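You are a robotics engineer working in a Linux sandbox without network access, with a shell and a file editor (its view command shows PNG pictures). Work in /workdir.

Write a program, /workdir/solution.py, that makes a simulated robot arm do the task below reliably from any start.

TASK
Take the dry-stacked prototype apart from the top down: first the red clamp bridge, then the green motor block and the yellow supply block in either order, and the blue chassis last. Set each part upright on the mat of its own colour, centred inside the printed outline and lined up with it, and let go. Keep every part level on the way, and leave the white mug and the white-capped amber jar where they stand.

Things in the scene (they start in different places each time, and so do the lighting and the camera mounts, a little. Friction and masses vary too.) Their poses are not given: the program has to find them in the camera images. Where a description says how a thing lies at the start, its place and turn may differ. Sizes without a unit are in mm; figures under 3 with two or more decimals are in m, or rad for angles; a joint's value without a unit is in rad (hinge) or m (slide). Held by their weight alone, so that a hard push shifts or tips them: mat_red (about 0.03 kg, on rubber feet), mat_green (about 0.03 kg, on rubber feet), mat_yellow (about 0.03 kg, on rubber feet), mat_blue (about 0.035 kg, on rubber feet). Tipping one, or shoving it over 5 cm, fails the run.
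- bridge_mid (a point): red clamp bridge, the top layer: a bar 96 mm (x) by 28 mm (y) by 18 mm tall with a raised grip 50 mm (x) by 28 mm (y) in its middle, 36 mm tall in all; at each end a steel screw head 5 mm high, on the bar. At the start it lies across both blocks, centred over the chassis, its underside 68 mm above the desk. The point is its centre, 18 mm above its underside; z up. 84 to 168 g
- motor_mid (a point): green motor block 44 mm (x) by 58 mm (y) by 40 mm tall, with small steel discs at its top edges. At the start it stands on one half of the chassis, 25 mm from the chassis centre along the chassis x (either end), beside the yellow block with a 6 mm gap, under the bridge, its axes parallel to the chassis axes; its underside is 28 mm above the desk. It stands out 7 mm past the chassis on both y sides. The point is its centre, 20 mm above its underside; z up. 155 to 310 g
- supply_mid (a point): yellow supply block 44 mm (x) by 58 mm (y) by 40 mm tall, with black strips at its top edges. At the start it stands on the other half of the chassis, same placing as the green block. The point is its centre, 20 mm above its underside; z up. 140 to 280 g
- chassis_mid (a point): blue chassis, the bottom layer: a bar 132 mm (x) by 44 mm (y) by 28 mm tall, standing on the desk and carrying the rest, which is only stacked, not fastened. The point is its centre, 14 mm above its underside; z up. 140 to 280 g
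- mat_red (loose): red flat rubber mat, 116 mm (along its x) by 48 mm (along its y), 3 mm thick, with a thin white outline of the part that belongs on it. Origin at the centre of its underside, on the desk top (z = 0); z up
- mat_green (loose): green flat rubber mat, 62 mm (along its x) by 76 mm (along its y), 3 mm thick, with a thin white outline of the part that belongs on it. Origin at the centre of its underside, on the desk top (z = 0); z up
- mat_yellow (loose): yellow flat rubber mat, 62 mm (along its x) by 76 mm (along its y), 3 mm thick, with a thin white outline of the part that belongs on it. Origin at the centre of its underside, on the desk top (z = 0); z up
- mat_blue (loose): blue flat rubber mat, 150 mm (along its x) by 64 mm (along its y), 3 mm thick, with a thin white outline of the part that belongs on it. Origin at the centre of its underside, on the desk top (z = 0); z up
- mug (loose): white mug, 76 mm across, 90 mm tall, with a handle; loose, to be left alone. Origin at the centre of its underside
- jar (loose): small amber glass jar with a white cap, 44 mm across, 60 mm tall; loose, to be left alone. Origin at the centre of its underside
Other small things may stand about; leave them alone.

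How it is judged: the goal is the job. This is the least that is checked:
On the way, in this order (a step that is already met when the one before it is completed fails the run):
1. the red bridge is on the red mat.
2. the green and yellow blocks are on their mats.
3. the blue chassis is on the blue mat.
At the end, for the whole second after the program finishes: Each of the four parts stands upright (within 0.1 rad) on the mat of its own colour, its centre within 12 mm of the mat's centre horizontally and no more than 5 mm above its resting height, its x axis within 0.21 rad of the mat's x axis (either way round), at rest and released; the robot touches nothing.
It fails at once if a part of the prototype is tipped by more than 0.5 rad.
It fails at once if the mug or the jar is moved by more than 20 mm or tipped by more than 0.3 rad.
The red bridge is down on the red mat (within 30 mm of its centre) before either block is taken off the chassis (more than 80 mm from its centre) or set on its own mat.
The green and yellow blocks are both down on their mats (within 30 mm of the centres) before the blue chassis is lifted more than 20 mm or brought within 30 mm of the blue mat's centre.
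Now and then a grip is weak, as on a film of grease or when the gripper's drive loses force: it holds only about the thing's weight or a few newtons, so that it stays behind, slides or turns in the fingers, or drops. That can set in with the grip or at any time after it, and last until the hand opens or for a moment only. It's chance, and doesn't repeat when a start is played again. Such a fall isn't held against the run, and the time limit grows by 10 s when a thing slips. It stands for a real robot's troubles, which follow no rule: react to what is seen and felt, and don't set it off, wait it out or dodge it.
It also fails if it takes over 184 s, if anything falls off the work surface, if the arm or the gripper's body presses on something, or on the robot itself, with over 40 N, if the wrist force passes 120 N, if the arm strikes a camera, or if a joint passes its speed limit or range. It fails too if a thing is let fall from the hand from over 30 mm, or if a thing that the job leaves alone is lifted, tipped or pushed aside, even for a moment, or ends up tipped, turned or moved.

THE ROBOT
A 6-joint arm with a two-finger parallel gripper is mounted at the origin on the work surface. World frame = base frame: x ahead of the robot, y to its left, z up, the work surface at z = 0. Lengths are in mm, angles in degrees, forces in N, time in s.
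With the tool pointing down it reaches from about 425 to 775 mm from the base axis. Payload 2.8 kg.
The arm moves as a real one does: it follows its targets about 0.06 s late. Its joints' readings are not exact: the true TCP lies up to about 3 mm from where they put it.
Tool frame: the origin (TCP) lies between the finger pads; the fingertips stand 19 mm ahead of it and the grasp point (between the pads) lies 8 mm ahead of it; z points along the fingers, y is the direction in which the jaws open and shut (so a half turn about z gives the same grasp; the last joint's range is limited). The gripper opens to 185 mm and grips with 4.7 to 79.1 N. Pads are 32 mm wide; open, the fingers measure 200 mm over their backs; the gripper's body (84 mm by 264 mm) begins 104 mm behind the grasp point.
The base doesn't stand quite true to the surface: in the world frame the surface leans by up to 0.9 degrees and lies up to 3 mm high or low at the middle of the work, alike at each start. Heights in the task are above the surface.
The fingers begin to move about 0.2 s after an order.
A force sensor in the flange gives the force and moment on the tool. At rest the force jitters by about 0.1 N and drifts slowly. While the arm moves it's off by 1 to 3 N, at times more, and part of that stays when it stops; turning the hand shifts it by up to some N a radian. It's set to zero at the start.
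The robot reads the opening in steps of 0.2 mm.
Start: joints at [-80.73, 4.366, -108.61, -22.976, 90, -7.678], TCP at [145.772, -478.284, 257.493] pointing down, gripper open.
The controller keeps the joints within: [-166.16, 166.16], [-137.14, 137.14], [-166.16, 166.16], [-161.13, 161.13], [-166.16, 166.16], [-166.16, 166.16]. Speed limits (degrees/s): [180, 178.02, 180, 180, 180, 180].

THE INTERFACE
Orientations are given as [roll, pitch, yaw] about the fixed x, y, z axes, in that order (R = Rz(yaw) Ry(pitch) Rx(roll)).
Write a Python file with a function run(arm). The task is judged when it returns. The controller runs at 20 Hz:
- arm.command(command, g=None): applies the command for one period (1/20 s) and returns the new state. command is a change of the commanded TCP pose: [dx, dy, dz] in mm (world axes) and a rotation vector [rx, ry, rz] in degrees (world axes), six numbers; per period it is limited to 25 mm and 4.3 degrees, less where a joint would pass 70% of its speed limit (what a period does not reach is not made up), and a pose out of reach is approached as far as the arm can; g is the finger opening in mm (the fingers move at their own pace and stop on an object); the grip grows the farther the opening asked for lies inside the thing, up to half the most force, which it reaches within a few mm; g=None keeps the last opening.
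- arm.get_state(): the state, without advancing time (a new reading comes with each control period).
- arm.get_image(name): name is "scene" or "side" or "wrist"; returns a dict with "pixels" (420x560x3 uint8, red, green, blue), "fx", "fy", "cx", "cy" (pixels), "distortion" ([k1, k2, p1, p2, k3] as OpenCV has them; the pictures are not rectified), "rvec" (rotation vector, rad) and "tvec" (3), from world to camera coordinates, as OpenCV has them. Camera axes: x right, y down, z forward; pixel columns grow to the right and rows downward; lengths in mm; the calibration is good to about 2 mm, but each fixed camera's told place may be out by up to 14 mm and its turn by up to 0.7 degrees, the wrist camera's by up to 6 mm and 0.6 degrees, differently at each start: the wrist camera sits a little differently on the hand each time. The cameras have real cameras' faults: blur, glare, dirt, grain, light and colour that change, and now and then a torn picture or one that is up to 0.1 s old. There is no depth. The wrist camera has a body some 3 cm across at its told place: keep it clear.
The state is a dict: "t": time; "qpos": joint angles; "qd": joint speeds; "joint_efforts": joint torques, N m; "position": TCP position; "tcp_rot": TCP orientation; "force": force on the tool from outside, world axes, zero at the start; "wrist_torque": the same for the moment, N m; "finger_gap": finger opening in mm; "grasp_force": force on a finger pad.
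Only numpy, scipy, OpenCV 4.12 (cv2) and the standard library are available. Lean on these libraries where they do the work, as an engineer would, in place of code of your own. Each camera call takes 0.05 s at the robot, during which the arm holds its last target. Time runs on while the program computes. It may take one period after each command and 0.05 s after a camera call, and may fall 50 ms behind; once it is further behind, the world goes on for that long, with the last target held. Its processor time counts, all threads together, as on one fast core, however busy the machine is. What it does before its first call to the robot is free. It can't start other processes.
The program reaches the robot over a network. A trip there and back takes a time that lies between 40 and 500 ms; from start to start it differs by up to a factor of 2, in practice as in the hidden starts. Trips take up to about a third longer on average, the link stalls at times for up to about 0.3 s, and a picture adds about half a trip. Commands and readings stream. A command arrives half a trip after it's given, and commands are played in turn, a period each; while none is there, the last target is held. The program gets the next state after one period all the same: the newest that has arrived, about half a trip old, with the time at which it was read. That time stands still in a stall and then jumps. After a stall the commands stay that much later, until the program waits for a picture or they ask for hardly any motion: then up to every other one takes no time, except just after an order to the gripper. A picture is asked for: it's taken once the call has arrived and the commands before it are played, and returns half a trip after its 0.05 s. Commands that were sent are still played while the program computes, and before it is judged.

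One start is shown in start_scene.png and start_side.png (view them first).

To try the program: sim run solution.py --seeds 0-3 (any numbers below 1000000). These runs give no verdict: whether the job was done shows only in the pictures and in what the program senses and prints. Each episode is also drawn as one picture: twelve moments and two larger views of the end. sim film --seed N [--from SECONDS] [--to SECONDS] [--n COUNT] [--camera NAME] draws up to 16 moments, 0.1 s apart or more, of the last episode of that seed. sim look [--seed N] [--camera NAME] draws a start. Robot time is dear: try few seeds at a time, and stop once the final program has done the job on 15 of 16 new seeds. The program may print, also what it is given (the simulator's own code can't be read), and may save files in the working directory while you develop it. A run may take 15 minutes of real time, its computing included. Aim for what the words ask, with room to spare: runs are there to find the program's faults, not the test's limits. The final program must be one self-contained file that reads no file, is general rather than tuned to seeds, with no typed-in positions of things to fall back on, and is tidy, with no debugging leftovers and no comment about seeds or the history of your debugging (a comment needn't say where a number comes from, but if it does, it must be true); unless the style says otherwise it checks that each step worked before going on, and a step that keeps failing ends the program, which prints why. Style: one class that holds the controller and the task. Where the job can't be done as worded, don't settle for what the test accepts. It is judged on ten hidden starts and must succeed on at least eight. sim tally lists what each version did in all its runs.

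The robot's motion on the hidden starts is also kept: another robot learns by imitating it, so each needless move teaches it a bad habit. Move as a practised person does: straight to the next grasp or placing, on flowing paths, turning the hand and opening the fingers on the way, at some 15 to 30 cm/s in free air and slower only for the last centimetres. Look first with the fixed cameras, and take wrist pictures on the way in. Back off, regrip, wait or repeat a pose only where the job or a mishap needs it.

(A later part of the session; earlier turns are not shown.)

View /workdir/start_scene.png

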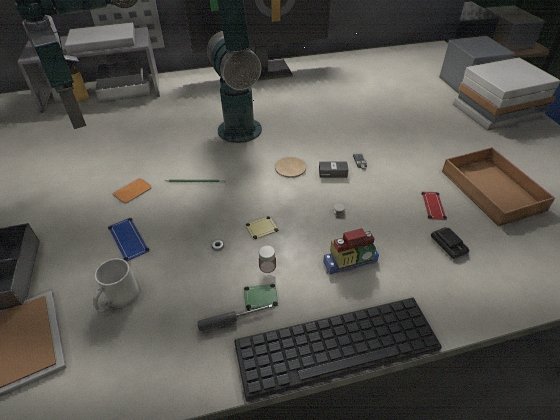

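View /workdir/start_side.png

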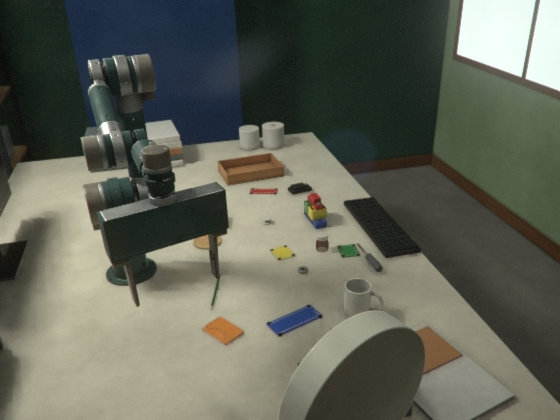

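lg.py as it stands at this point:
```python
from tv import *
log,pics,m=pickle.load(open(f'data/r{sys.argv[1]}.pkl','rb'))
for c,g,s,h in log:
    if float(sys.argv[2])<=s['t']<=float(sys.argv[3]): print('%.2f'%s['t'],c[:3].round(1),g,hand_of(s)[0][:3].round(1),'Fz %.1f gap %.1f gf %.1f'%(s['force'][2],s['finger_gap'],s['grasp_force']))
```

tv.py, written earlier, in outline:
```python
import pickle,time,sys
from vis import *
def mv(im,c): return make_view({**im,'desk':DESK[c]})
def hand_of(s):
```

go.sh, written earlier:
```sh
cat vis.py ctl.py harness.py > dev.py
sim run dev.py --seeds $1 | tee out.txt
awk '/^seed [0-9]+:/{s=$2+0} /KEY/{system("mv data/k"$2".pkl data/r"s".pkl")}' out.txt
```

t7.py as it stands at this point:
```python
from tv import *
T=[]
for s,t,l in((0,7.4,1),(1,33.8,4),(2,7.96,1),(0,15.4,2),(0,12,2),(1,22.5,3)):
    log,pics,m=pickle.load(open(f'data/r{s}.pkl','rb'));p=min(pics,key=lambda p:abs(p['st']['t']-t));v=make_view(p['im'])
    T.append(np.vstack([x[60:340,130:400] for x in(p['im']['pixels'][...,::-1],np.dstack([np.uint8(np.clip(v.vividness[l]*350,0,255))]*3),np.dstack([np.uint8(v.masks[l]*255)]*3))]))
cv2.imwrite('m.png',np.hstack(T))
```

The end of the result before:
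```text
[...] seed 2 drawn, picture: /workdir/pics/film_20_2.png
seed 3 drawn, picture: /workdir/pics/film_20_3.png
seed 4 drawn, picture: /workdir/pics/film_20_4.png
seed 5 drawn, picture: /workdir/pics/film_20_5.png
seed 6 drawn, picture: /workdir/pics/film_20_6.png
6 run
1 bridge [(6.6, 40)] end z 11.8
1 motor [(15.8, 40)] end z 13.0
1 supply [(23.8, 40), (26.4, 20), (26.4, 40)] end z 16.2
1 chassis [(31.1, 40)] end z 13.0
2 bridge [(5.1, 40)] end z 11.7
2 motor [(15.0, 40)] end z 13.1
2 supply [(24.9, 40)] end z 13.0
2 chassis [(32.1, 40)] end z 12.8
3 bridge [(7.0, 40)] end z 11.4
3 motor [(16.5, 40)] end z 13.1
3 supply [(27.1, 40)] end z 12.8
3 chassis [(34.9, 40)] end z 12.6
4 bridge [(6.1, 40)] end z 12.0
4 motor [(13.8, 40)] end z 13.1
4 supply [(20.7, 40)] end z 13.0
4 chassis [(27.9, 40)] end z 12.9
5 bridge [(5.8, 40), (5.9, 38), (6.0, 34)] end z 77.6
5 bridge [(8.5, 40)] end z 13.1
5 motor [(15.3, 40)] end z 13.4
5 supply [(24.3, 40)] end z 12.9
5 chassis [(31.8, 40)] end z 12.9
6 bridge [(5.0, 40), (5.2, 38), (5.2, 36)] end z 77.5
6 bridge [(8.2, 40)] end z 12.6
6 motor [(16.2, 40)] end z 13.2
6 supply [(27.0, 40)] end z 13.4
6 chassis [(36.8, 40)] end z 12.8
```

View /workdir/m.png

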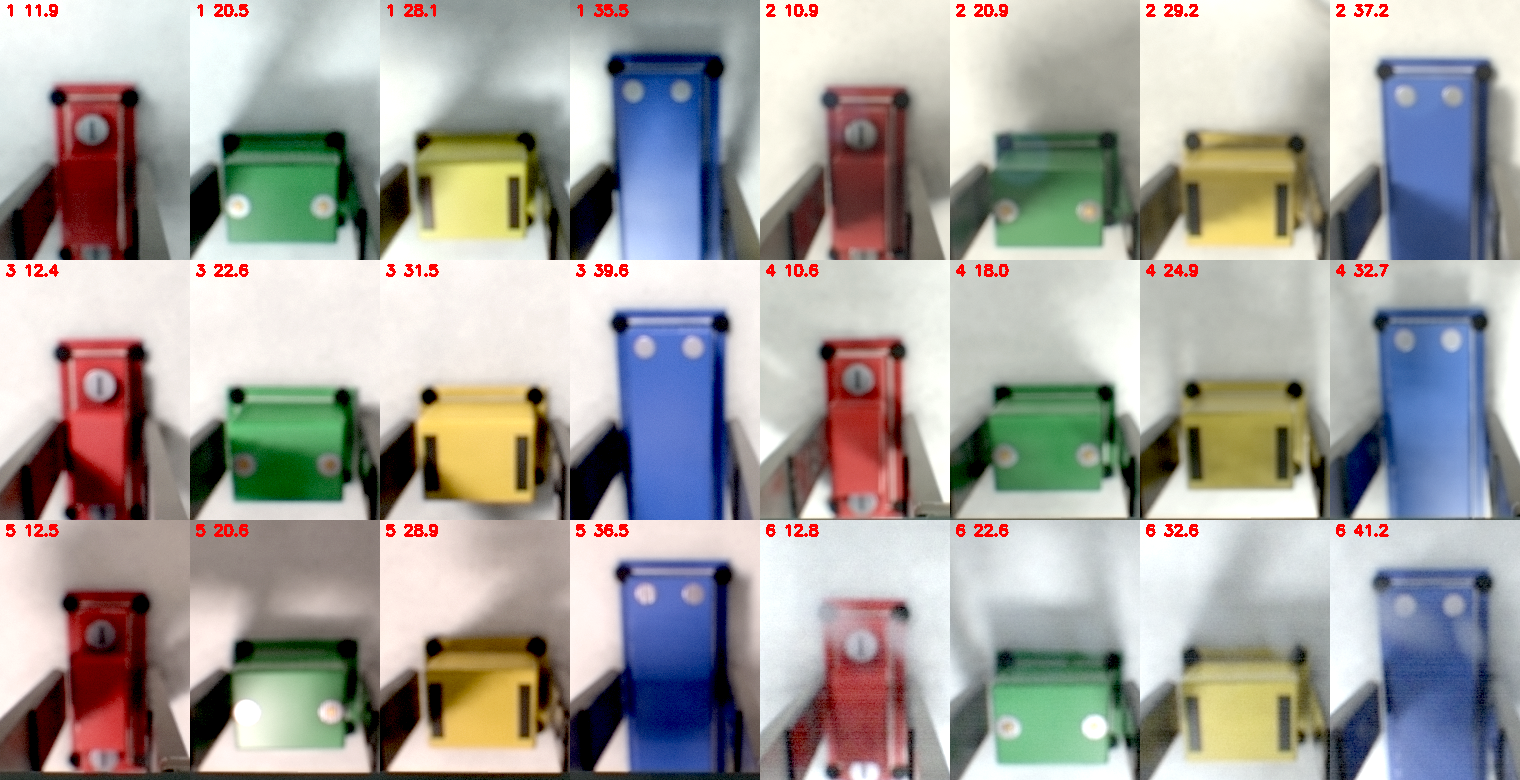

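```bash
cd /workdir; export OMP_NUM_THREADS=1 OPENBLAS_NUM_THREADS=1; python3 lg.py 5 5.0 8.6 | awk 'NR%2'; echo; python3 lg.py 6 5.0 7 | awk 'NR%3==0'; echo; python3 lg.py 1 26.2 28.3
cp harness.py harness0.py
cat > inject.py <<'E'

_cmd=_Rec.command
def _inj(s,c,g=None):
    d=s.d
    if not hasattr(s,'done'): s.done=set(); s.n=0; s.h=0
    s.h=s.h+1 if d.held else 0
    if s.n:
        s.n-=1
        if s.n==0: g=s.w-SQUEEZE
    elif d.held and d.held not in s.done:
        k=(int(abs(s.pics[0]['im']['tvec'][0])*1000)+list(MAT_OF).index(d.held))%3
        dist=np.linalg.norm(d.target[:2]-d.poses[MAT_OF[d.held]][:2])
        if (k==0 and s.h==22) or (k==1 and dist<4) or (k==2 and s.h==3):
            s.done.add(d.held); s.w=SHAPES[d.held].size[1]; g=s.w+3; s.n=4; print('INJECT',d.held,['travel','mat','lift'][k],d.state['t'])
    return _cmd(s,c,g)
_Rec.command=_inj
E
cat harness0.py inject.py > harness.py; bash go.sh 7-9
```

```text
5.01 [ 618.3 -142.6   82.8] 46.0 [ 618.2 -145.4  100.1] Fz -0.4 gap 46.1 gf 0.0
5.11 [ 618.3 -142.6   77.6] 46.0 [ 618.  -145.2   87.9] Fz -0.4 gap 46.1 gf 0.0
5.21 [ 618.3 -142.6   76.1] 46.0 [ 617.8 -145.    79.6] Fz 0.0 gap 46.1 gf 0.0
5.30 [ 618.3 -142.6   76. ] 25.0 [ 617.8 -144.5   76.6] Fz -1.0 gap 46.1 gf 0.0
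5.40 [ 618.3 -142.6   76. ] 25.0 [ 618.4 -144.1   76.7] Fz -0.5 gap 46.1 gf 0.0
5.51 [ 618.3 -142.6   76. ] 25.0 [ 618.5 -143.7   76.7] Fz -0.0 gap 46.1 gf 0.0
5.61 [ 618.3 -142.6   76. ] 25.0 [ 618.6 -143.5   76.7] Fz -0.4 gap 42.0 gf 0.0
5.69 [ 618.3 -142.6   76. ] 25.0 [ 618.3 -143.3   76.5] Fz -0.3 gap 29.8 gf 0.0
5.81 [ 618.3 -142.6   76. ] None [ 618.3 -143.3   76.4] Fz 1.5 gap 27.9 gf 39.5
5.91 [ 618.3 -142.6   76.6] None [ 618.2 -143.3   76.4] Fz 1.5 gap 27.9 gf 39.0
5.99 [ 618.3 -142.6   80.3] None [ 618.2 -143.3   76.4] Fz 0.9 gap 27.9 gf 34.2
6.11 [ 617.9 -142.4   86.4] None [ 618.1 -143.2   76.9] Fz -1.4 gap 27.9 gf 34.1
6.22 [ 617.5 -142.1   89.6] None [ 615.3 -142.3   80.3] Fz -2.6 gap 27.9 gf 34.1
6.32 [ 617.6 -142.2   89.6] None [ 616.  -142.6   87.6] Fz -1.3 gap 27.9 gf 34.1
6.41 [ 617.7 -142.3   89.6] None [ 617.4 -142.7   91. ] Fz -0.8 gap 27.9 gf 34.1
6.51 [ 618.  -142.4   89.6] None [ 617.4 -142.6   91. ] Fz -2.1 gap 27.9 gf 34.1
6.61 [ 618.2 -142.5   88.8] None [ 617.8 -142.8   91.4] Fz -2.3 gap 27.9 gf 34.1
6.72 [ 618.3 -142.6   87.2] None [ 618.5 -143.    92.1] Fz -0.8 gap 27.9 gf 34.1
6.82 [ 618.3 -142.6   85.6] None [ 618.1 -142.8   90.1] Fz -1.2 gap 27.9 gf 34.1
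6.92 [ 618.3 -142.6   84. ] None [ 618.5 -143.    88. ] Fz -2.0 gap 27.9 gf 34.1
7.01 [ 618.3 -142.6   82.4] None [ 619.4 -143.3   87. ] Fz -1.6 gap 27.9 gf 34.1
7.08 [ 618.3 -142.6   80.8] None [ 620.1 -143.5   86.3] Fz -1.4 gap 27.9 gf 34.1
7.22 [ 618.3 -142.6   79.2] None [ 619.5 -143.3   83.4] Fz -1.3 gap 27.9 gf 34.1
7.31 [ 618.3 -142.6   77.6] None [ 619.  -143.1   81.3] Fz -1.6 gap 27.9 gf 34.1
7.39 [ 618.3 -142.6   76. ] None [ 618.7 -143.    79.8] Fz -1.9 gap 27.9 gf 34.1
7.52 [ 618.3 -142.6   74.4] None [ 618.6 -142.9   77.6] Fz -1.4 gap 27.9 gf 34.1
7.62 [ 618.3 -142.6   77.6] None [ 618.7 -143.    76.2] Fz 3.4 gap 27.9 gf 34.1
7.71 [ 618.3 -142.6   77.6] None [ 619.1 -143.1   75.6] Fz -0.4 gap 27.9 gf 34.1
7.80 [ 618.3 -142.6   77.6] None [ 618.  -142.7   75.6] Fz -0.4 gap 27.9 gf 34.1
7.91 [ 618.3 -142.6   77.6] None [ 617.5 -142.5   75.7] Fz -0.1 gap 32.0 gf 0.0
8.00 [ 618.3 -142.6   77.6] 25.0 [ 617.4 -142.5   76.1] Fz -0.2 gap 43.2 gf 0.0
8.10 [ 618.3 -142.6   77.6] 25.0 [ 617.4 -142.5   76.7] Fz 0.1 gap 45.7 gf 0.0
8.10 [ 618.3 -142.6   77.6] 25.0 [ 617.4 -142.5   76.7] Fz 0.1 gap 45.7 gf 0.0
8.30 [ 618.3 -142.6   77.6] 25.0 [ 617.4 -142.5   77.3] Fz 0.1 gap 43.0 gf 0.0
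8.41 [ 618.3 -142.6   77.6] 25.0 [ 617.9 -142.7   77.8] Fz -0.4 gap 28.4 gf 0.0
8.48 [ 618.3 -142.6   77.6] None [ 617.9 -142.7   77.9] Fz -1.6 gap 27.9 gf 39.6

5.15 [ 528.5 -396.8   76.6] None [ 528.4 -397.4   76.5] Fz 0.3 gap 27.9 gf 38.1
5.29 [ 528.4 -396.7   84.3] None [ 528.4 -397.4   76.5] Fz 0.6 gap 27.9 gf 36.8
5.42 [ 527.6 -394.6   94.8] None [ 526.6 -395.8   78.4] Fz -3.0 gap 27.9 gf 36.8
5.58 [ 527.5 -394.3   96.1] None [ 526.3 -395.7   94.1] Fz 0.1 gap 27.9 gf 36.8
5.74 [ 527.9 -395.3   96.1] None [ 526.7 -396.    98.2] Fz -1.3 gap 27.9 gf 36.8
5.90 [ 528.4 -396.5   95.3] None [ 527.6 -396.9   99.2] Fz -1.5 gap 27.9 gf 36.8
6.02 [ 528.5 -396.8   92.9] None [ 528.3 -397.6   98.3] Fz -0.8 gap 27.9 gf 36.8
6.19 [ 528.5 -396.8   90.5] None [ 527.9 -397.1   93.5] Fz -1.7 gap 27.9 gf 36.8
6.35 [ 528.5 -396.8   88.1] None [ 529.4 -398.5   92.5] Fz -1.2 gap 27.9 gf 36.8
6.49 [ 528.5 -396.8   85.7] None [ 529.5 -398.6   90.4] Fz -1.3 gap 27.9 gf 36.8
6.63 [ 528.5 -396.8   83.3] None [ 528.8 -397.9   87.1] Fz -1.6 gap 27.9 gf 36.8
6.79 [ 528.5 -396.8   80.9] None [ 528.6 -397.7   84.2] Fz -0.6 gap 27.9 gf 36.8
6.92 [ 528.5 -396.8   78.5] None [ 528.5 -397.6   82.1] Fz -0.8 gap 27.9 gf 36.8

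26.20 [453.   14.6 115.1] None [444.9  38.3 123.3] Fz -1.8 gap 58.0 gf 39.5
26.25 [455.    7.6 109.8] None [446.5  31.4 122. ] Fz -2.4 gap 58.0 gf 39.5
26.30 [456.5   2.2 103.1] None [448.9  23.2 120. ] Fz -1.6 gap 58.0 gf 39.5
26.34 [457.5  -1.3  95.3] None [451.2  16.2 117.5] Fz -2.3 gap 58.0 gf 39.5
26.40 [458.   -3.1  86.7] None [455.5   7.1 113.1] Fz -1.6 gap 58.0 gf 20.4
26.44 [458.2  -3.8  77.8] None [458.6   1.8 109. ] Fz -2.0 gap 57.8 gf 39.6
26.50 [458.2  -4.   68.7] None [460.9  -3.2 100.7] Fz -2.0 gap 57.8 gf 39.5
26.52 [458.2  -4.   59.7] None [461.2  -4.4  96.4] Fz -1.5 gap 57.8 gf 39.6
26.59 [458.2  -4.   50.8] None [461.1  -6.   84. ] Fz -3.3 gap 57.8 gf 39.5
26.63 [458.2  -4.   42.2] None [460.7  -6.1  75.9] Fz -2.2 gap 57.8 gf 39.5
26.70 [458.2  -4.   34.4] None [460.3  -5.9  63.4] Fz -2.5 gap 57.8 gf 39.5
26.75 [458.2  -4.   27.7] None [460.1  -5.8  54.2] Fz -2.5 gap 57.8 gf 39.6
26.80 [458.2  -4.   22.4] None [460.   -5.7  45.4] Fz -2.1 gap 57.8 gf 39.5
26.80 [458.2  -4.   18.7] None [460.   -5.7  45.4] Fz -2.1 gap 57.8 gf 39.5
26.80 [458.2  -4.   15.9] None [460.   -5.7  45.4] Fz -2.1 gap 57.8 gf 39.5
26.95 [458.2  -4.   14.3] None [458.4  -5.4  23.9] Fz -3.9 gap 57.8 gf 39.5
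27.00 [458.2  -4.   13.4] None [457.1  -5.1  21.1] Fz -5.0 gap 57.8 gf 39.5
27.05 [458.2  -4.   12.9] None [457.9  -5.3  21.7] Fz -3.4 gap 57.8 gf 39.6
27.09 [458.2  -4.   12.5] None [460.1  -5.6  22.7] Fz -0.3 gap 57.8 gf 39.6
27.15 [458.2  -4.   12.1] None [461.2  -5.7  20.8] Fz -1.3 gap 57.8 gf 39.5
27.19 [458.2  -4.   11.7] None [460.2  -5.6  18. ] Fz -2.8 gap 57.8 gf 39.5
27.25 [458.2  -4.   11.3] None [460.2  -5.5  16.2] Fz 23.4 gap 57.8 gf 39.5
27.30 [458.2  -4.   10.9] 76.0 [460.9  -5.6  16.2] Fz 18.1 gap 57.8 gf 39.6
27.32 [458.2  -4.   16.2] None [461.   -5.6  16.2] Fz 18.6 gap 57.8 gf 39.5
27.37 [458.2  -4.   16.2] None [461.3  -5.7  16.2] Fz 20.4 gap 57.8 gf 39.5
27.45 [458.2  -4.   16.2] None [461.8  -5.8  16.2] Fz 24.0 gap 57.8 gf 39.6
27.50 [458.2  -4.   16.2] None [462.2  -5.8  16.1] Fz 28.2 gap 57.8 gf 39.6
27.54 [458.2  -4.   16.2] None [462.4  -5.8  16.1] Fz 26.6 gap 57.8 gf 39.6
27.60 [458.2  -4.   16.2] None [460.7  -5.6  16.6] Fz 1.6 gap 57.8 gf 39.6
27.63 [458.2  -4.   16.2] None [459.8  -5.5  17.2] Fz -2.7 gap 57.8 gf 39.5
27.70 [458.2  -4.   16.2] None [459.4  -5.5  17.5] Fz -1.9 gap 57.8 gf 39.6
27.75 [458.2  -4.   16.2] None [459.1  -5.4  17.3] Fz 0.3 gap 60.9 gf 0.0
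28.18 [458.2  -4.   16.2] None [458.   -5.2  16.4] Fz -0.0 gap 76.0 gf 0.0
28.23 [458.2  -4.   16.3] None [458.   -5.2  16.5] Fz 0.0 gap 76.0 gf 0.0
28.27 [458.2  -4.   16.8] None [458.   -5.2  16.6] Fz 0.0 gap 76.0 gf 0.0
seed 7: ran (65.73 s, 1.72 s of it while the program computed)
  peaks (forces smoothed over 0.04 s; joint_speed as a share of its limit): {'wrist_N': 108.12, 'joint_speed': 0.36}
  printed:
    DBG 4.9833 bridge seen 0.70 q 0.54 DBG doubt 0.41 [ 11.  -12.4   0.    0.1] [-0.4  1.3  0.   0.1]
    DBG 9.5167 red mat seen 0.91 q 0.94 DBG doubt 0.30 [0.5 4.7 0.  0.4] [-0.4  0.4  0.   0.4]
    INJECT bridge mat 10.0667
    DBG placed bridge 0.76 [12.7 -4.2] True
    Looking for the bridge again.
    DBG find wrist [ 551.9195609  -232.71823861    3.            2.72271363]
    DBG 14.125 bridge seen 0.18 q 0.70 DBG doubt 1.30 [-0.4  2.5  0.   3.5] [-0.1  3.4  0.  -0.5]
    DBG 17.2917 red mat seen 0.92 q 0.95 DBG doubt 0.31 [0.8 1.7 0.  1.3] [0.2 0.  0.  1.3]
    DBG placed bridge 0.85 [ 1.  -2.1] False
    DBG 23.2083 motor seen 0.96 q 0.87 DBG doubt 0.54 [-1.  -2.2  0.   0.9] [-0.3  0.4  0.   0.9]
    INJECT motor lift 24.95
    The grip on the motor gave way.
    Looking for the motor again.
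    DBG find wrist [383.42305177 414.00364887  28.           1.04719755]
    DBG 27.8583 motor seen 0.96 q 0.81 DBG doubt 0.52 [-0.3  0.7  0.   0.6] [-0.3  0.7  0.   0.6]
    DBG 32.475 green mat seen 0.87 q 0.97 DBG doubt 0.43 [-0.1  4.   0.   0.8] [-0.2  0.1  0.   0.8]
    DBG placed motor 0.92 [ 1.5 -0.5] False
    DBG 37.8583 supply seen 0.88 q 0.80 DBG doubt 0.56 [-0.9 -4.8  0.   1.8] [0.9 1.3 0.  1.8]
    INJECT supply travel 40.475
    The grip on the supply gave way.
    Looking for the supply again.
    DBG find wrist [4.45230400e+02 2.98948341e+02 0.00000000e+00 2.09439510e-01]
    DBG 44.2 supply seen 0.84 q 0.92 DBG doubt 0.57 [ 0.7 -2.   0.  -0.8] [ 0.2  0.7  0.  -0.8]
    DBG 47.6667 yellow mat seen 0.90 q 0.92 DBG doubt 0.38 [-2.1  4.8  0.   1.4] [-0.   0.4  0.   1.4]
    DBG placed supply 0.57 [ 1.4 -1.1] False
    DBG 52.2583 chassis seen 0.94 q 0.94 DBG doubt 0.78 [1.2 0.  0.  1.3] [0.9 1.3 0.  1.3]
    DBG 56.6 blue mat seen 0.81 q 0.95 DBG doubt 0.32 [-0.   2.9  0.   1. ] [0.1 1.2 0.  1. ]
    INJECT chassis mat 57.1333
    DBG placed chassis 0.61 [10.2 -1.9] True
    Looking for the chassis again.
    DBG find wrist None
    DBG find scene [4.05066525e+02 4.41070468e+01 3.00000000e+00 2.09439510e-01]
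    DBG 61.7167 chassis seen 0.00 q 0.00 DBG 61.9917 chassis seen 0.00 q 0.00 DBG find side [425.59082355  48.45751045   3.           0.        ]
    DBG 63.2 chassis seen 0.00 q 0.00 DBG 63.4417 chassis seen 0.00 q 0.00 DBG find wrist None
    Stopped: the chassis is nowhere to be seen standing upright.
    KEY 170344
seed 8: ran (16.57 s, 0.88 s of it while the program computed)
  peaks (forces smoothed over 0.04 s; joint_speed as a share of its limit): {'wrist_N': 4.43, 'joint_speed': 0.24}
  printed:
    DBG 5.3917 bridge seen 0.75 q 0.58 DBG doubt 0.83 [-23.7  12.3   0.    0.6] [-0.8  0.   0.   0.6]
    INJECT bridge travel 8.1083
    DBG 8.9833 red mat seen 0.92 q 0.88 DBG doubt 0.42 [ 4.  -5.4  0.   0.6] [1.5 0.3 0.  0.6]
    Looking for the bridge again.
    DBG find wrist None
    DBG find scene [ 5.47280088e+02 -3.95682314e+01  3.00000000e+00  4.18879020e-01]
    DBG 12.15 bridge seen 0.00 q 0.00 DBG 12.4333 bridge seen 0.00 q 0.00 DBG find side [ 5.01120517e+02 -7.07771458e+01  0.00000000e+00  4.18879020e-01]
    DBG 13.8583 bridge seen 0.00 q 0.00 DBG 14.1667 bridge seen 0.00 q 0.00 DBG find wrist None
    Stopped: the bridge is nowhere to be seen standing upright.
    KEY 136296
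seed 9: ran (64.09 s, 1.59 s of it while the program computed)
  peaks (forces smoothed over 0.04 s; joint_speed as a share of its limit): {'wrist_N': 66.28, 'joint_speed': 0.39}
  printed:
    DBG 3.8917 bridge seen 0.78 q 0.63 DBG doubt 0.27 [ 8.5 -3.9  0.  -0.4] [-0.1  0.7  0.  -0.4]
    DBG 7.55 red mat seen 0.91 q 0.97 DBG doubt 0.35 [-3.2 -4.   0.   0.3] [ 0.2 -0.5  0.   0.3]
    INJECT bridge mat 8.1167
    DBG placed bridge 0.48 [  9.2 -10.7] True
    Looking for the bridge again.
    DBG find wrist [ 4.89160508e+02 -3.77607305e+02  3.00000000e+00  2.09439510e-01]
    DBG 11.8833 bridge seen 0.20 q 0.72 DBG doubt inf [0.7 1.1 0.  0. ] [0. 0. 0. 0.]
    DBG 15.075 red mat seen 0.67 q 0.98 DBG doubt 0.54 [ 1.   0.2  0.  -1.7] [ 0.6  1.   0.  -1.7]
    DBG placed bridge 0.9 [-0.8 -4.2] False
    DBG 20.025 motor seen 0.96 q 0.86 DBG doubt 0.61 [-1.8 -0.3  0.   1.2] [-0.2  0.3  0.   1.2]
    INJECT motor lift 21.8667
    The grip on the motor gave way.
    Looking for the motor again.
    DBG find wrist [4.83975574e+02 1.99413557e+01 2.80000000e+01 4.18879020e-01]
    DBG 24.825 motor seen 0.96 q 0.78 DBG doubt 0.61 [ 0.6  0.3  0.  -3.1] [0.6 0.3 0.  0.9]
    DBG 28.825 green mat seen 0.90 q 0.95 DBG doubt 0.57 [ 0.8  0.   0.  -0.8] [ 0.3  0.8  0.  -0.8]
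    DBG placed motor 0.65 [-0.6  0.9] False
    DBG 33.5417 supply seen 0.89 q 0.70 DBG doubt 0.58 [-4.  -1.2  0.   0.8] [1.8 0.7 0.  0.8]
    INJECT supply travel 36.25
    DBG 37.175 yellow mat seen 0.90 q 0.66 DBG doubt 0.52 [-1.9 -2.5  0.   0.6] [-0.5 -0.3  0.   0.6]
    Looking for the supply again.
    DBG find wrist [ 576.88439792 -158.12202969    0.            1.88495559]
    DBG 39.7 supply seen 0.68 q 0.80 DBG doubt 0.76 [-0.3 -1.1  0.   1. ] [-0.3 -1.1  0.   1. ]
    DBG 43.35 yellow mat seen 0.90 q 0.92 DBG doubt 0.41 [-0.6 -1.2  0.   0.2] [-0.1 -0.5  0.   0.2]
    DBG placed supply 0.53 [ 1.2 -0.2] False
    DBG 47.7417 chassis seen 0.94 q 0.95 DBG doubt 0.42 [ 0.9 -0.6  0.   0.4] [ 0.9 -0.6  0.   0.4]
    DBG 51.4583 blue mat seen 0.44 q 0.94 DBG doubt 0.36 [ 0.9 -1.5  0.   0.5] [-0.2 -1.   0.   0.5]
    INJECT chassis mat 52.05
    Looking for the chassis again.
    DBG find wrist [6.14703181e+02 2.07391606e+02 3.00000000e+00 4.18879020e-01]
    DBG 55.5583 chassis seen 0.25 q 0.63 DBG doubt 0.79 [ 1.4 -3.2  0.  -3.1] [ 0.6 -1.5  0.   0.9]
    DBG 58.8333 blue mat seen 0.77 q 0.94 DBG doubt 0.35 [ 0.6  1.8  0.  -0.9] [-0.3 -0.5  0.  -0.9]
    DBG placed chassis 0.76 [ 0.8 -2. ] False
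    All four parts are on their mats.
    KEY 177904
seed 7 drawn, picture: /workdir/pics/film_23_7.png
seed 8 drawn, picture: /workdir/pics/film_23_8.png
seed 9 drawn, picture: /workdir/pics/film_23_9.png
3 run
```

```bash
cd /workdir; export OMP_NUM_THREADS=1 OPENBLAS_NUM_THREADS=1; for i in 7 8 9; do cp data/r$i.pkl data/ri$i.pkl; done; cat > pv.py <<'E'
from tv import *
T=[]
for a in sys.argv[1:]:
    s,t0,t1=a.split(':');log,pics,m=pickle.load(open(f'data/r{s}.pkl','rb'))
    for p in pics:
        if float(t0)<=p['st']['t']<=float(t1):
            I=p['im']['pixels'][...,::-1].copy();cv2.putText(I,'%s %.1f'%(s,p['st']['t']),(5,20),0,.7,(0,0,255),2);T.append(I)
while len(T)%3:T.append(0*T[0])
cv2.imwrite('m.png',np.vstack([np.hstack(T[i:i+3]) for i in range(0,len(T),3)]))
E
python3 pv.py 7:11:13.5 7:58:61.8 8:9.5:12.2 9:39.5:40
python3 - <<'E'
from tv import *
for s in '79':
    log,pics,m=pickle.load(open(f'data/r{s}.pkl','rb'));print(s,[(l[2]['t'],round(l[2]['force'][2])) for l in log if abs(l[2]['force'][2])>35])
E
python3 lg.py 7 10.2 11.6; python3 lg.py 8 8.1 9.4
```

View /workdir/m.png

```text
7 [(10.6667, 67), (10.7167, 69), (10.775, 71), (10.8083, 72), (57.8, 78), (57.8583, 85), (57.9083, 76), (57.9417, 112), (57.9833, 107), (58.05, 58)]
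9 [(8.6667, 58), (8.7167, 64), (8.7667, 55), (52.6667, 54), (52.7167, 54), (52.7667, 62), (52.8167, 66), (52.8667, 64), (52.9167, 63), (52.9667, 63), (53.0167, 47), (53.0667, 36)]
10.22 [ 539.5 -228.5   77.8] None [ 538.4 -226.7   99. ] Fz -1.9 gap 27.9 gf 39.5
10.26 [ 539.5 -228.6   68.7] None [ 539.9 -229.4   92.9] Fz -1.2 gap 27.9 gf 39.6
10.32 [ 539.5 -228.6   59.7] 25.0 [ 541.8 -231.6   83.8] Fz -1.1 gap 27.9 gf 39.5
10.37 [ 539.5 -228.6   50.8] None [ 542.1 -232.    74.8] Fz -0.8 gap 27.9 gf 39.6
10.42 [ 539.5 -228.6   42.2] None [ 541.8 -231.8   65.5] Fz 1.1 gap 29.2 gf 0.0
10.46 [ 539.5 -228.6   34.4] None [ 541.6 -231.6   57.8] Fz 0.3 gap 30.3 gf 0.0
10.51 [ 539.5 -228.6   27.7] None [ 541.2 -231.3   49.3] Fz -0.0 gap 30.8 gf 0.0
10.57 [ 539.5 -228.6   22.4] None [ 541.5 -231.3   40.3] Fz 1.0 gap 30.9 gf 0.0
10.62 [ 539.5 -228.6   18.7] None [ 541.4 -231.2   31.6] Fz 1.0 gap 28.2 gf 0.1
10.67 [ 539.5 -228.6   15.9] None [ 544.2 -232.7   29.8] Fz 67.3 gap 27.7 gf 39.6
10.72 [ 539.5 -228.6   14.3] 46.0 [ 547.2 -234.5   29.3] Fz 68.8 gap 27.7 gf 39.6
10.78 [ 539.5 -228.6   22. ] 46.0 [ 549.1 -235.5   28.4] Fz 71.2 gap 27.7 gf 39.6
10.81 [ 539.5 -228.6   29.8] None [ 549.7 -235.8   27.9] Fz 71.8 gap 27.7 gf 39.6
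10.88 [ 539.5 -228.6   29.8] None [ 544.7 -233.3   23.8] Fz 2.7 gap 27.9 gf 39.6
10.92 [ 539.5 -228.6   29.8] None [ 541.3 -231.3   24.1] Fz -5.1 gap 27.9 gf 39.5
10.95 [ 539.5 -228.6   29.8] None [ 540.7 -231.    26.8] Fz -2.3 gap 27.9 gf 39.5
11.03 [ 539.5 -228.6   29.8] None [ 542.  -231.8   31.3] Fz 1.0 gap 29.9 gf 0.0
11.28 [ 539.5 -228.6   29.8] 51.56 [ 539.4 -230.3   29.4] Fz -0.0 gap 45.9 gf 0.0
11.31 [ 539.5 -228.6   29.8] 51.56 [ 539.3 -230.2   29.5] Fz 0.2 gap 45.9 gf 0.0
11.37 [ 539.5 -228.6   29.8] 51.56 [ 539.3 -230.2   29.8] Fz -0.2 gap 45.9 gf 0.0
11.37 [ 539.5 -228.6   29.8] 51.56 [ 539.3 -230.2   29.8] Fz -0.2 gap 45.9 gf 0.0
11.37 [ 539.5 -228.6   29.8] 51.56 [ 539.3 -230.2   29.8] Fz -0.2 gap 45.9 gf 0.0
11.37 [ 539.5 -228.6   29.8] 51.56 [ 539.3 -230.2   29.8] Fz -0.2 gap 45.9 gf 0.0
11.37 [ 539.5 -228.6   29.8] None [ 539.3 -230.2   29.8] Fz -0.2 gap 45.9 gf 0.0
8.11 [514.3 108.5 123. ] None [538.3 161.2 124.7] Fz -0.9 gap 27.9 gf 39.5
8.16 [508.5  95.6 123. ] 31.0 [532.3 148.2 124.5] Fz -1.7 gap 27.9 gf 39.5
8.21 [502.6  82.8 123. ] None [526.5 135.3 124.4] Fz -0.9 gap 27.9 gf 39.6
8.25 [496.9  70.1 123. ] None [521.7 124.6 124.4] Fz -1.6 gap 27.9 gf 39.5
8.31 [491.3  57.9 123. ] None [514.9 109.6 124.4] Fz -0.5 gap 27.9 gf 39.5
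8.33 [486.3  46.8 123. ] 25.0 [512.  103.2 124.4] Fz -0.1 gap 27.9 gf 39.5
8.38 [482.   37.3 123. ] None [506.2  90.3 124.4] Fz -1.9 gap 27.9 gf 39.5
8.46 [478.6  29.8 123. ] None [497.5  71.3 124.4] Fz -2.2 gap 27.9 gf 39.5
8.49 [476.1  24.4 123. ] None [493.8  63.  124.4] Fz -2.3 gap 27.9 gf 39.5
8.54 [474.6  21.1 123. ] None [488.5  51.4 124.5] Fz 0.1 gap 29.2 gf 0.0
8.61 [473.8  19.3 123. ] None [482.7  38.1 124.7] Fz 1.1 gap 30.6 gf 0.0
8.65 [473.5  18.7 123. ] None [479.7  31.5 124.7] Fz -0.0 gap 30.8 gf 0.0
9.04 [473.5  18.5 123. ] 46.0 [474.   18.3 124.4] Fz 0.0 gap 25.0 gf 0.0
9.09 [473.5  18.5 123. ] 46.0 [473.9  18.2 124.3] Fz 0.5 gap 25.0 gf 0.0
9.14 [473.5  18.5 123. ] 46.0 [473.8  18.2 124.3] Fz 0.1 gap 25.0 gf 0.0
9.19 [473.5  18.5 123. ] 46.0 [473.7  18.1 124.2] Fz -0.5 gap 25.0 gf 0.0
9.22 [473.5  18.5 123. ] 46.0 [473.7  18.1 124.2] Fz -0.0 gap 25.0 gf 0.0
9.29 [473.5  18.5 123. ] 46.0 [473.6  18.1 124.1] Fz 0.0 gap 25.0 gf 0.0
9.34 [473.5  18.5 123. ] None [473.6  18.1 124.1] Fz 0.1 gap 25.0 gf 0.0
9.38 [473.5  18.5 123.1] None [473.6  18.1 124.1] Fz 0.3 gap 25.3 gf 0.0
```

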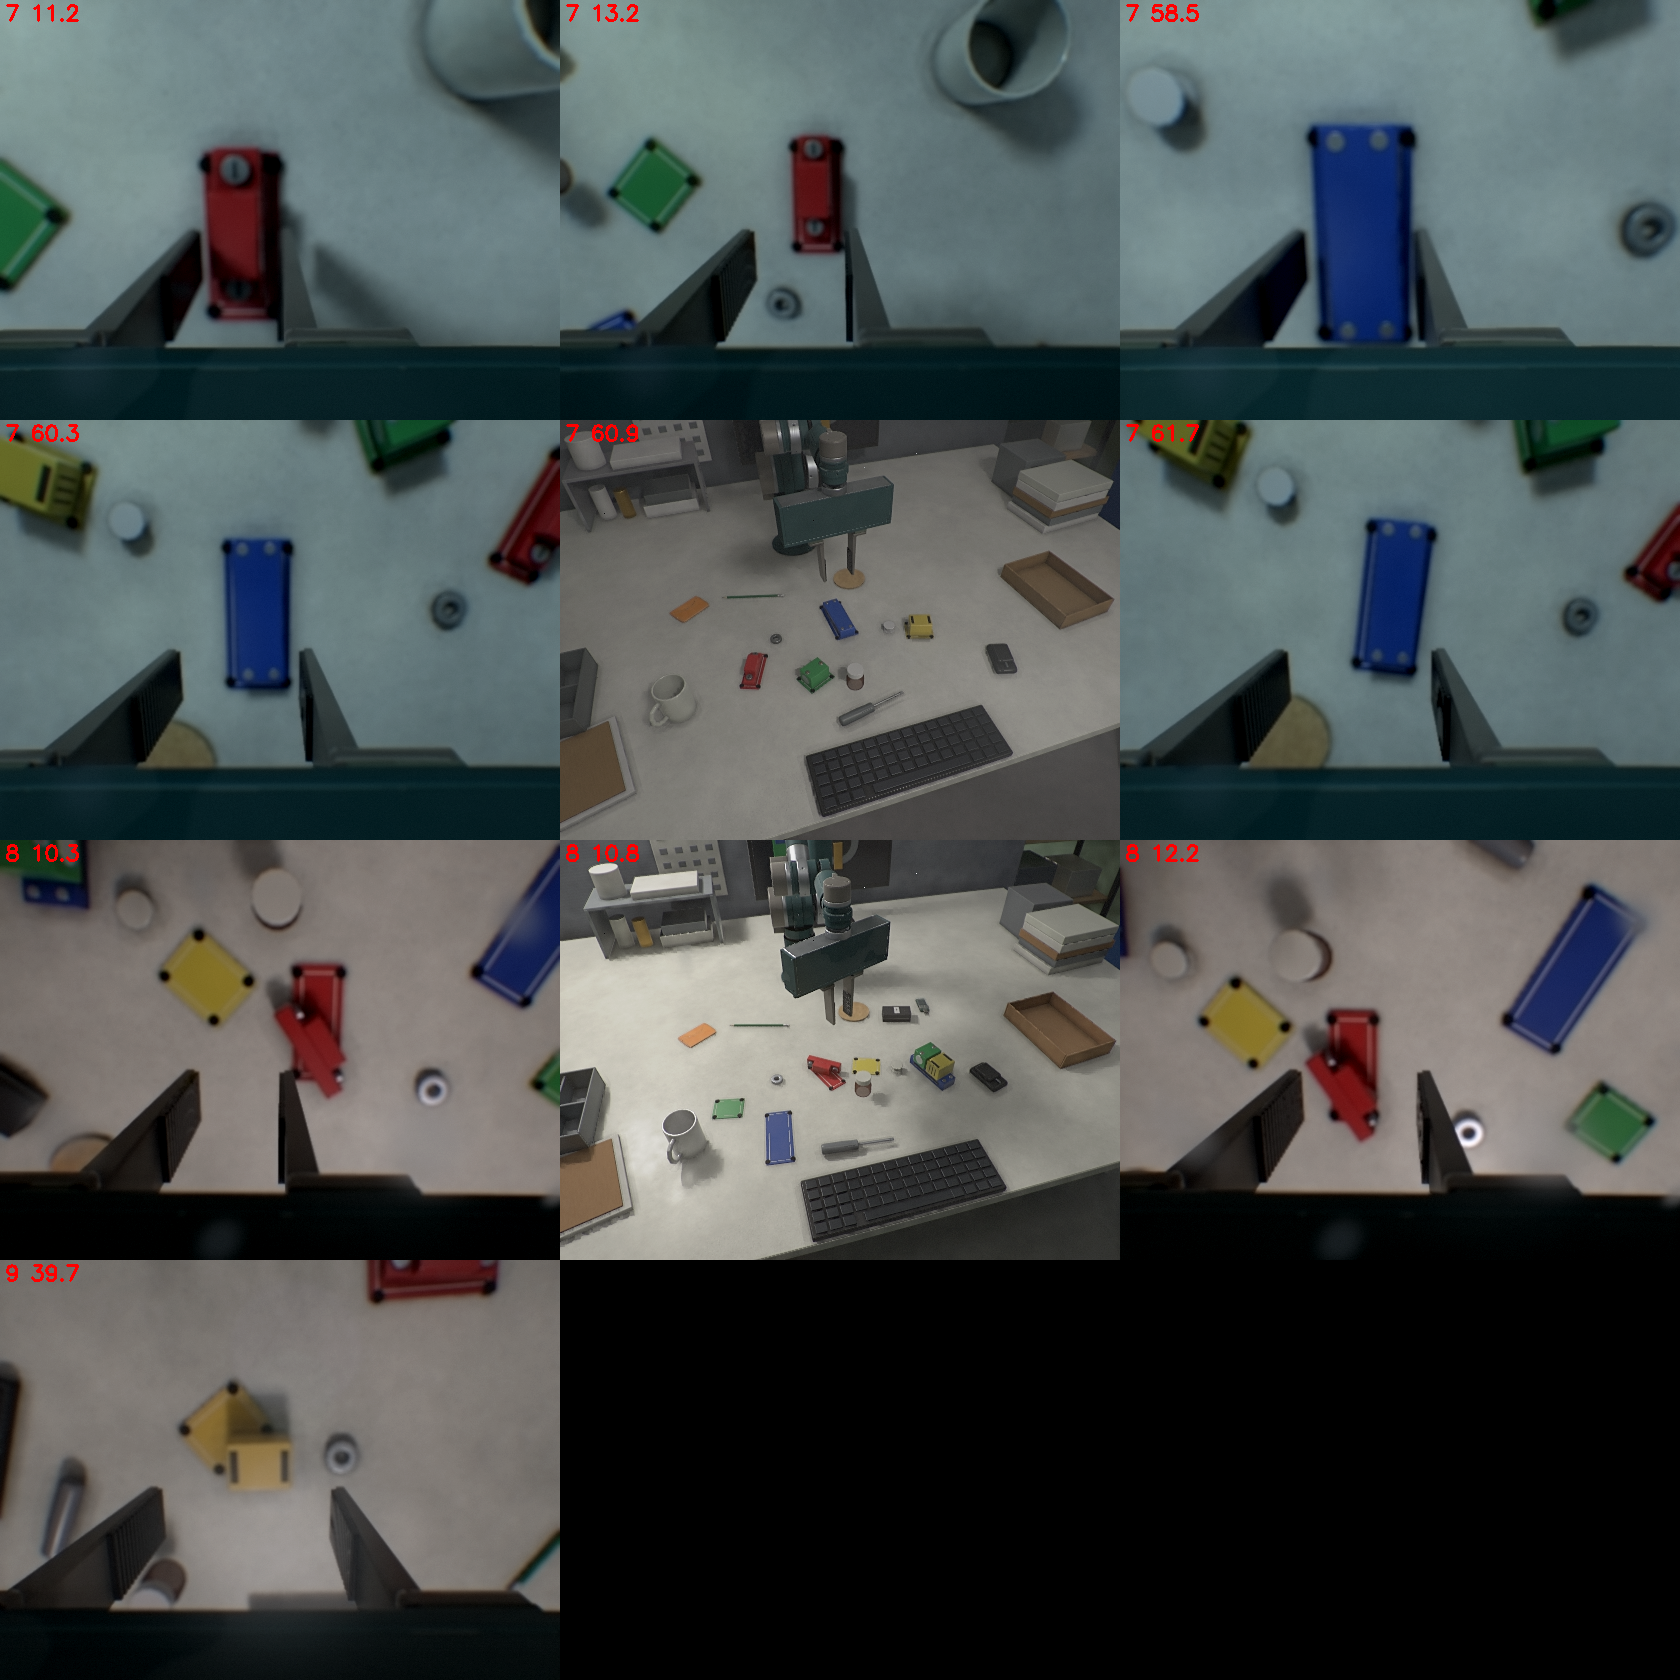

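```bash
cd /workdir; export OMP_NUM_THREADS=1 OPENBLAS_NUM_THREADS=1; cat > t9.py <<'E'
from tv import *
T=[]
for s,t,l in(('i7',60.3,4),('1',99,4),('6',99,4),('5',99,4),('3',99,4),('i9',55.5,4)):
    log,pics,m=pickle.load(open(f'data/r{s}.pkl','rb'));p=min([p for p in pics if p['cam']=='wrist'],key=lambda p:abs(p['st']['t']-t));v=remounted(make_view(p['im']),m)
    hide_hand(v,hand_of(p['st'])[0],p['st']['finger_gap']);O={k:x for k,x in p['poses'].items() if k!='chassis'};M=O['blue mat']
    f=match(v,alone('chassis'),[M+[0,0,3,y] for y in np.radians(range(-16,17,4))],O,35);print(s,f,M)
    print('   ',find_loose(v,'chassis',O,M[:2]))
    T.append(np.vstack([x[60:340,130:400] for x in(draw(p['im'],v,O,1),np.dstack([np.uint8(np.clip(v.vividness[l]*300,0,255))]*3),np.dstack([np.uint8(v.masks[l]*255)]*3))]))
cv2.imwrite('m.png',np.hstack(T))
E
python3 t9.py; python3 lg.py 2 19.2 20.6
```

View /workdir/m.png

```text
i7 namespace(pose=None, total=0.0, score=0.0, seen=0.0, quality=0.0) [427.9   33.59   0.     0.08]
    None
1 namespace(pose=array([449.6 , 359.11,   3.  ,  -0.05]), total=107.49812316894531, score=np.float64(0.008530920019755996), seen=np.float64(0.03245774144909134), quality=np.float64(0.26283159699008635)) [450.29 358.36   0.    -0.05]
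    None
6 namespace(pose=array([ 551.78, -270.  ,    3.  ,    0.4 ]), total=334.730224609375, score=np.float64(0.026069332134686526), seen=np.float64(0.032866043613707166), quality=np.float64(0.7931995843824052)) [ 550.85 -269.63    0.      0.4 ]
    [ 551.39 -270.92    3.      0.42]
5 namespace(pose=array([637.95, 194.32,   3.  ,   0.49]), total=264.6676330566406, score=np.float64(0.021178493482967162), seen=np.float64(0.03344802752660639), quality=np.float64(0.6331761556378962)) [636.97 194.61   0.     0.49]
    [635.31 197.74   3.     0.42]
3 namespace(pose=array([637.21, 173.34,   3.  ,   0.64]), total=217.6742401123047, score=np.float64(0.017285336306861326), seen=np.float64(0.03255777018978798), quality=np.float64(0.5309127807617188)) [636.72 176.42   0.     0.64]
    [635.78 174.01   3.     0.63]
i9 namespace(pose=array([614.92, 206.64,   3.  ,   0.34]), total=1021.779541015625, score=np.float64(0.14549046575760002), seen=np.float64(0.2656984194788552), quality=np.float64(0.5475774603513531)) [616.92 188.1    0.     0.41]
    [614.91 206.79   3.     0.42]
19.23 [612.9 187.   18.7] None [612.5 187.2  49.7] Fz -6.1 gap 57.8 gf 39.5
19.27 [612.9 187.   15.9] None [612.8 187.3  48.9] Fz -2.1 gap 57.8 gf 39.5
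19.32 [612.9 187.   14.3] None [615.8 187.9  47.2] Fz 1.4 gap 57.8 gf 39.5
19.35 [612.9 187.   13.4] None [616.5 188.   44.5] Fz 0.4 gap 57.8 gf 39.5
19.39 [612.9 187.   12.9] None [616.2 188.   38. ] Fz -2.5 gap 57.8 gf 39.5
19.46 [612.9 187.   12.5] None [614.3 187.7  27.1] Fz -4.7 gap 57.8 gf 39.5
19.52 [612.9 187.   12.1] None [613.1 187.5  19.6] Fz -4.3 gap 57.8 gf 39.5
19.57 [612.9 187.   11.7] None [612.9 187.4  16.9] Fz -4.2 gap 57.8 gf 39.5
19.62 [612.9 187.   11.3] None [612.9 187.5  14.8] Fz -3.9 gap 57.8 gf 39.5
19.68 [612.9 187.   10.9] None [613.1 187.5  14.3] Fz -3.2 gap 57.8 gf 39.5
19.68 [612.9 187.   10.5] None [613.1 187.5  14.3] Fz -3.2 gap 57.8 gf 39.5
19.73 [612.9 187.   10.1] None [613.3 187.5  14.3] Fz -2.6 gap 57.8 gf 39.5
19.80 [612.9 187.    9.7] None [613.6 187.6  14.3] Fz -2.3 gap 57.8 gf 39.5
19.85 [612.9 187.    9.3] None [613.5 187.6  14. ] Fz -2.7 gap 57.8 gf 39.5
19.91 [612.9 187.    8.9] None [613.3 187.6  13.4] Fz -2.8 gap 57.8 gf 39.5
19.95 [612.9 187.    8.5] None [613.5 187.6  13.1] Fz 2.5 gap 57.8 gf 39.5
20.02 [612.9 187.    8.1] 76.0 [613.7 187.6  12.8] Fz 7.0 gap 57.8 gf 39.5
20.07 [612.9 187.   13.1] None [613.8 187.7  12.7] Fz 12.4 gap 57.8 gf 39.5
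20.12 [612.9 187.   13.1] None [614.1 187.7  12.7] Fz 13.4 gap 57.8 gf 39.5
20.18 [612.9 187.   13.1] None [614.4 187.8  12.7] Fz 16.0 gap 57.8 gf 39.6
20.22 [612.9 187.   13.1] None [614.6 187.8  12.7] Fz 18.5 gap 57.8 gf 39.6
20.27 [612.9 187.   13.1] None [614.9 187.9  12.7] Fz 21.0 gap 57.8 gf 39.6
20.32 [612.9 187.   13.1] None [615.  187.9  12.7] Fz 20.2 gap 57.8 gf 39.6
20.37 [612.9 187.   13.1] None [614.5 187.8  13.1] Fz -0.6 gap 57.8 gf 39.5
20.41 [612.9 187.   13.1] None [614.  187.7  13.3] Fz -1.2 gap 57.8 gf 39.5
20.47 [612.9 187.   13.1] None [613.7 187.6  13.1] Fz 0.9 gap 57.8 gf 39.5
20.52 [612.9 187.   13.1] None [613.1 187.5  12.7] Fz -1.0 gap 61.9 gf 0.0
```

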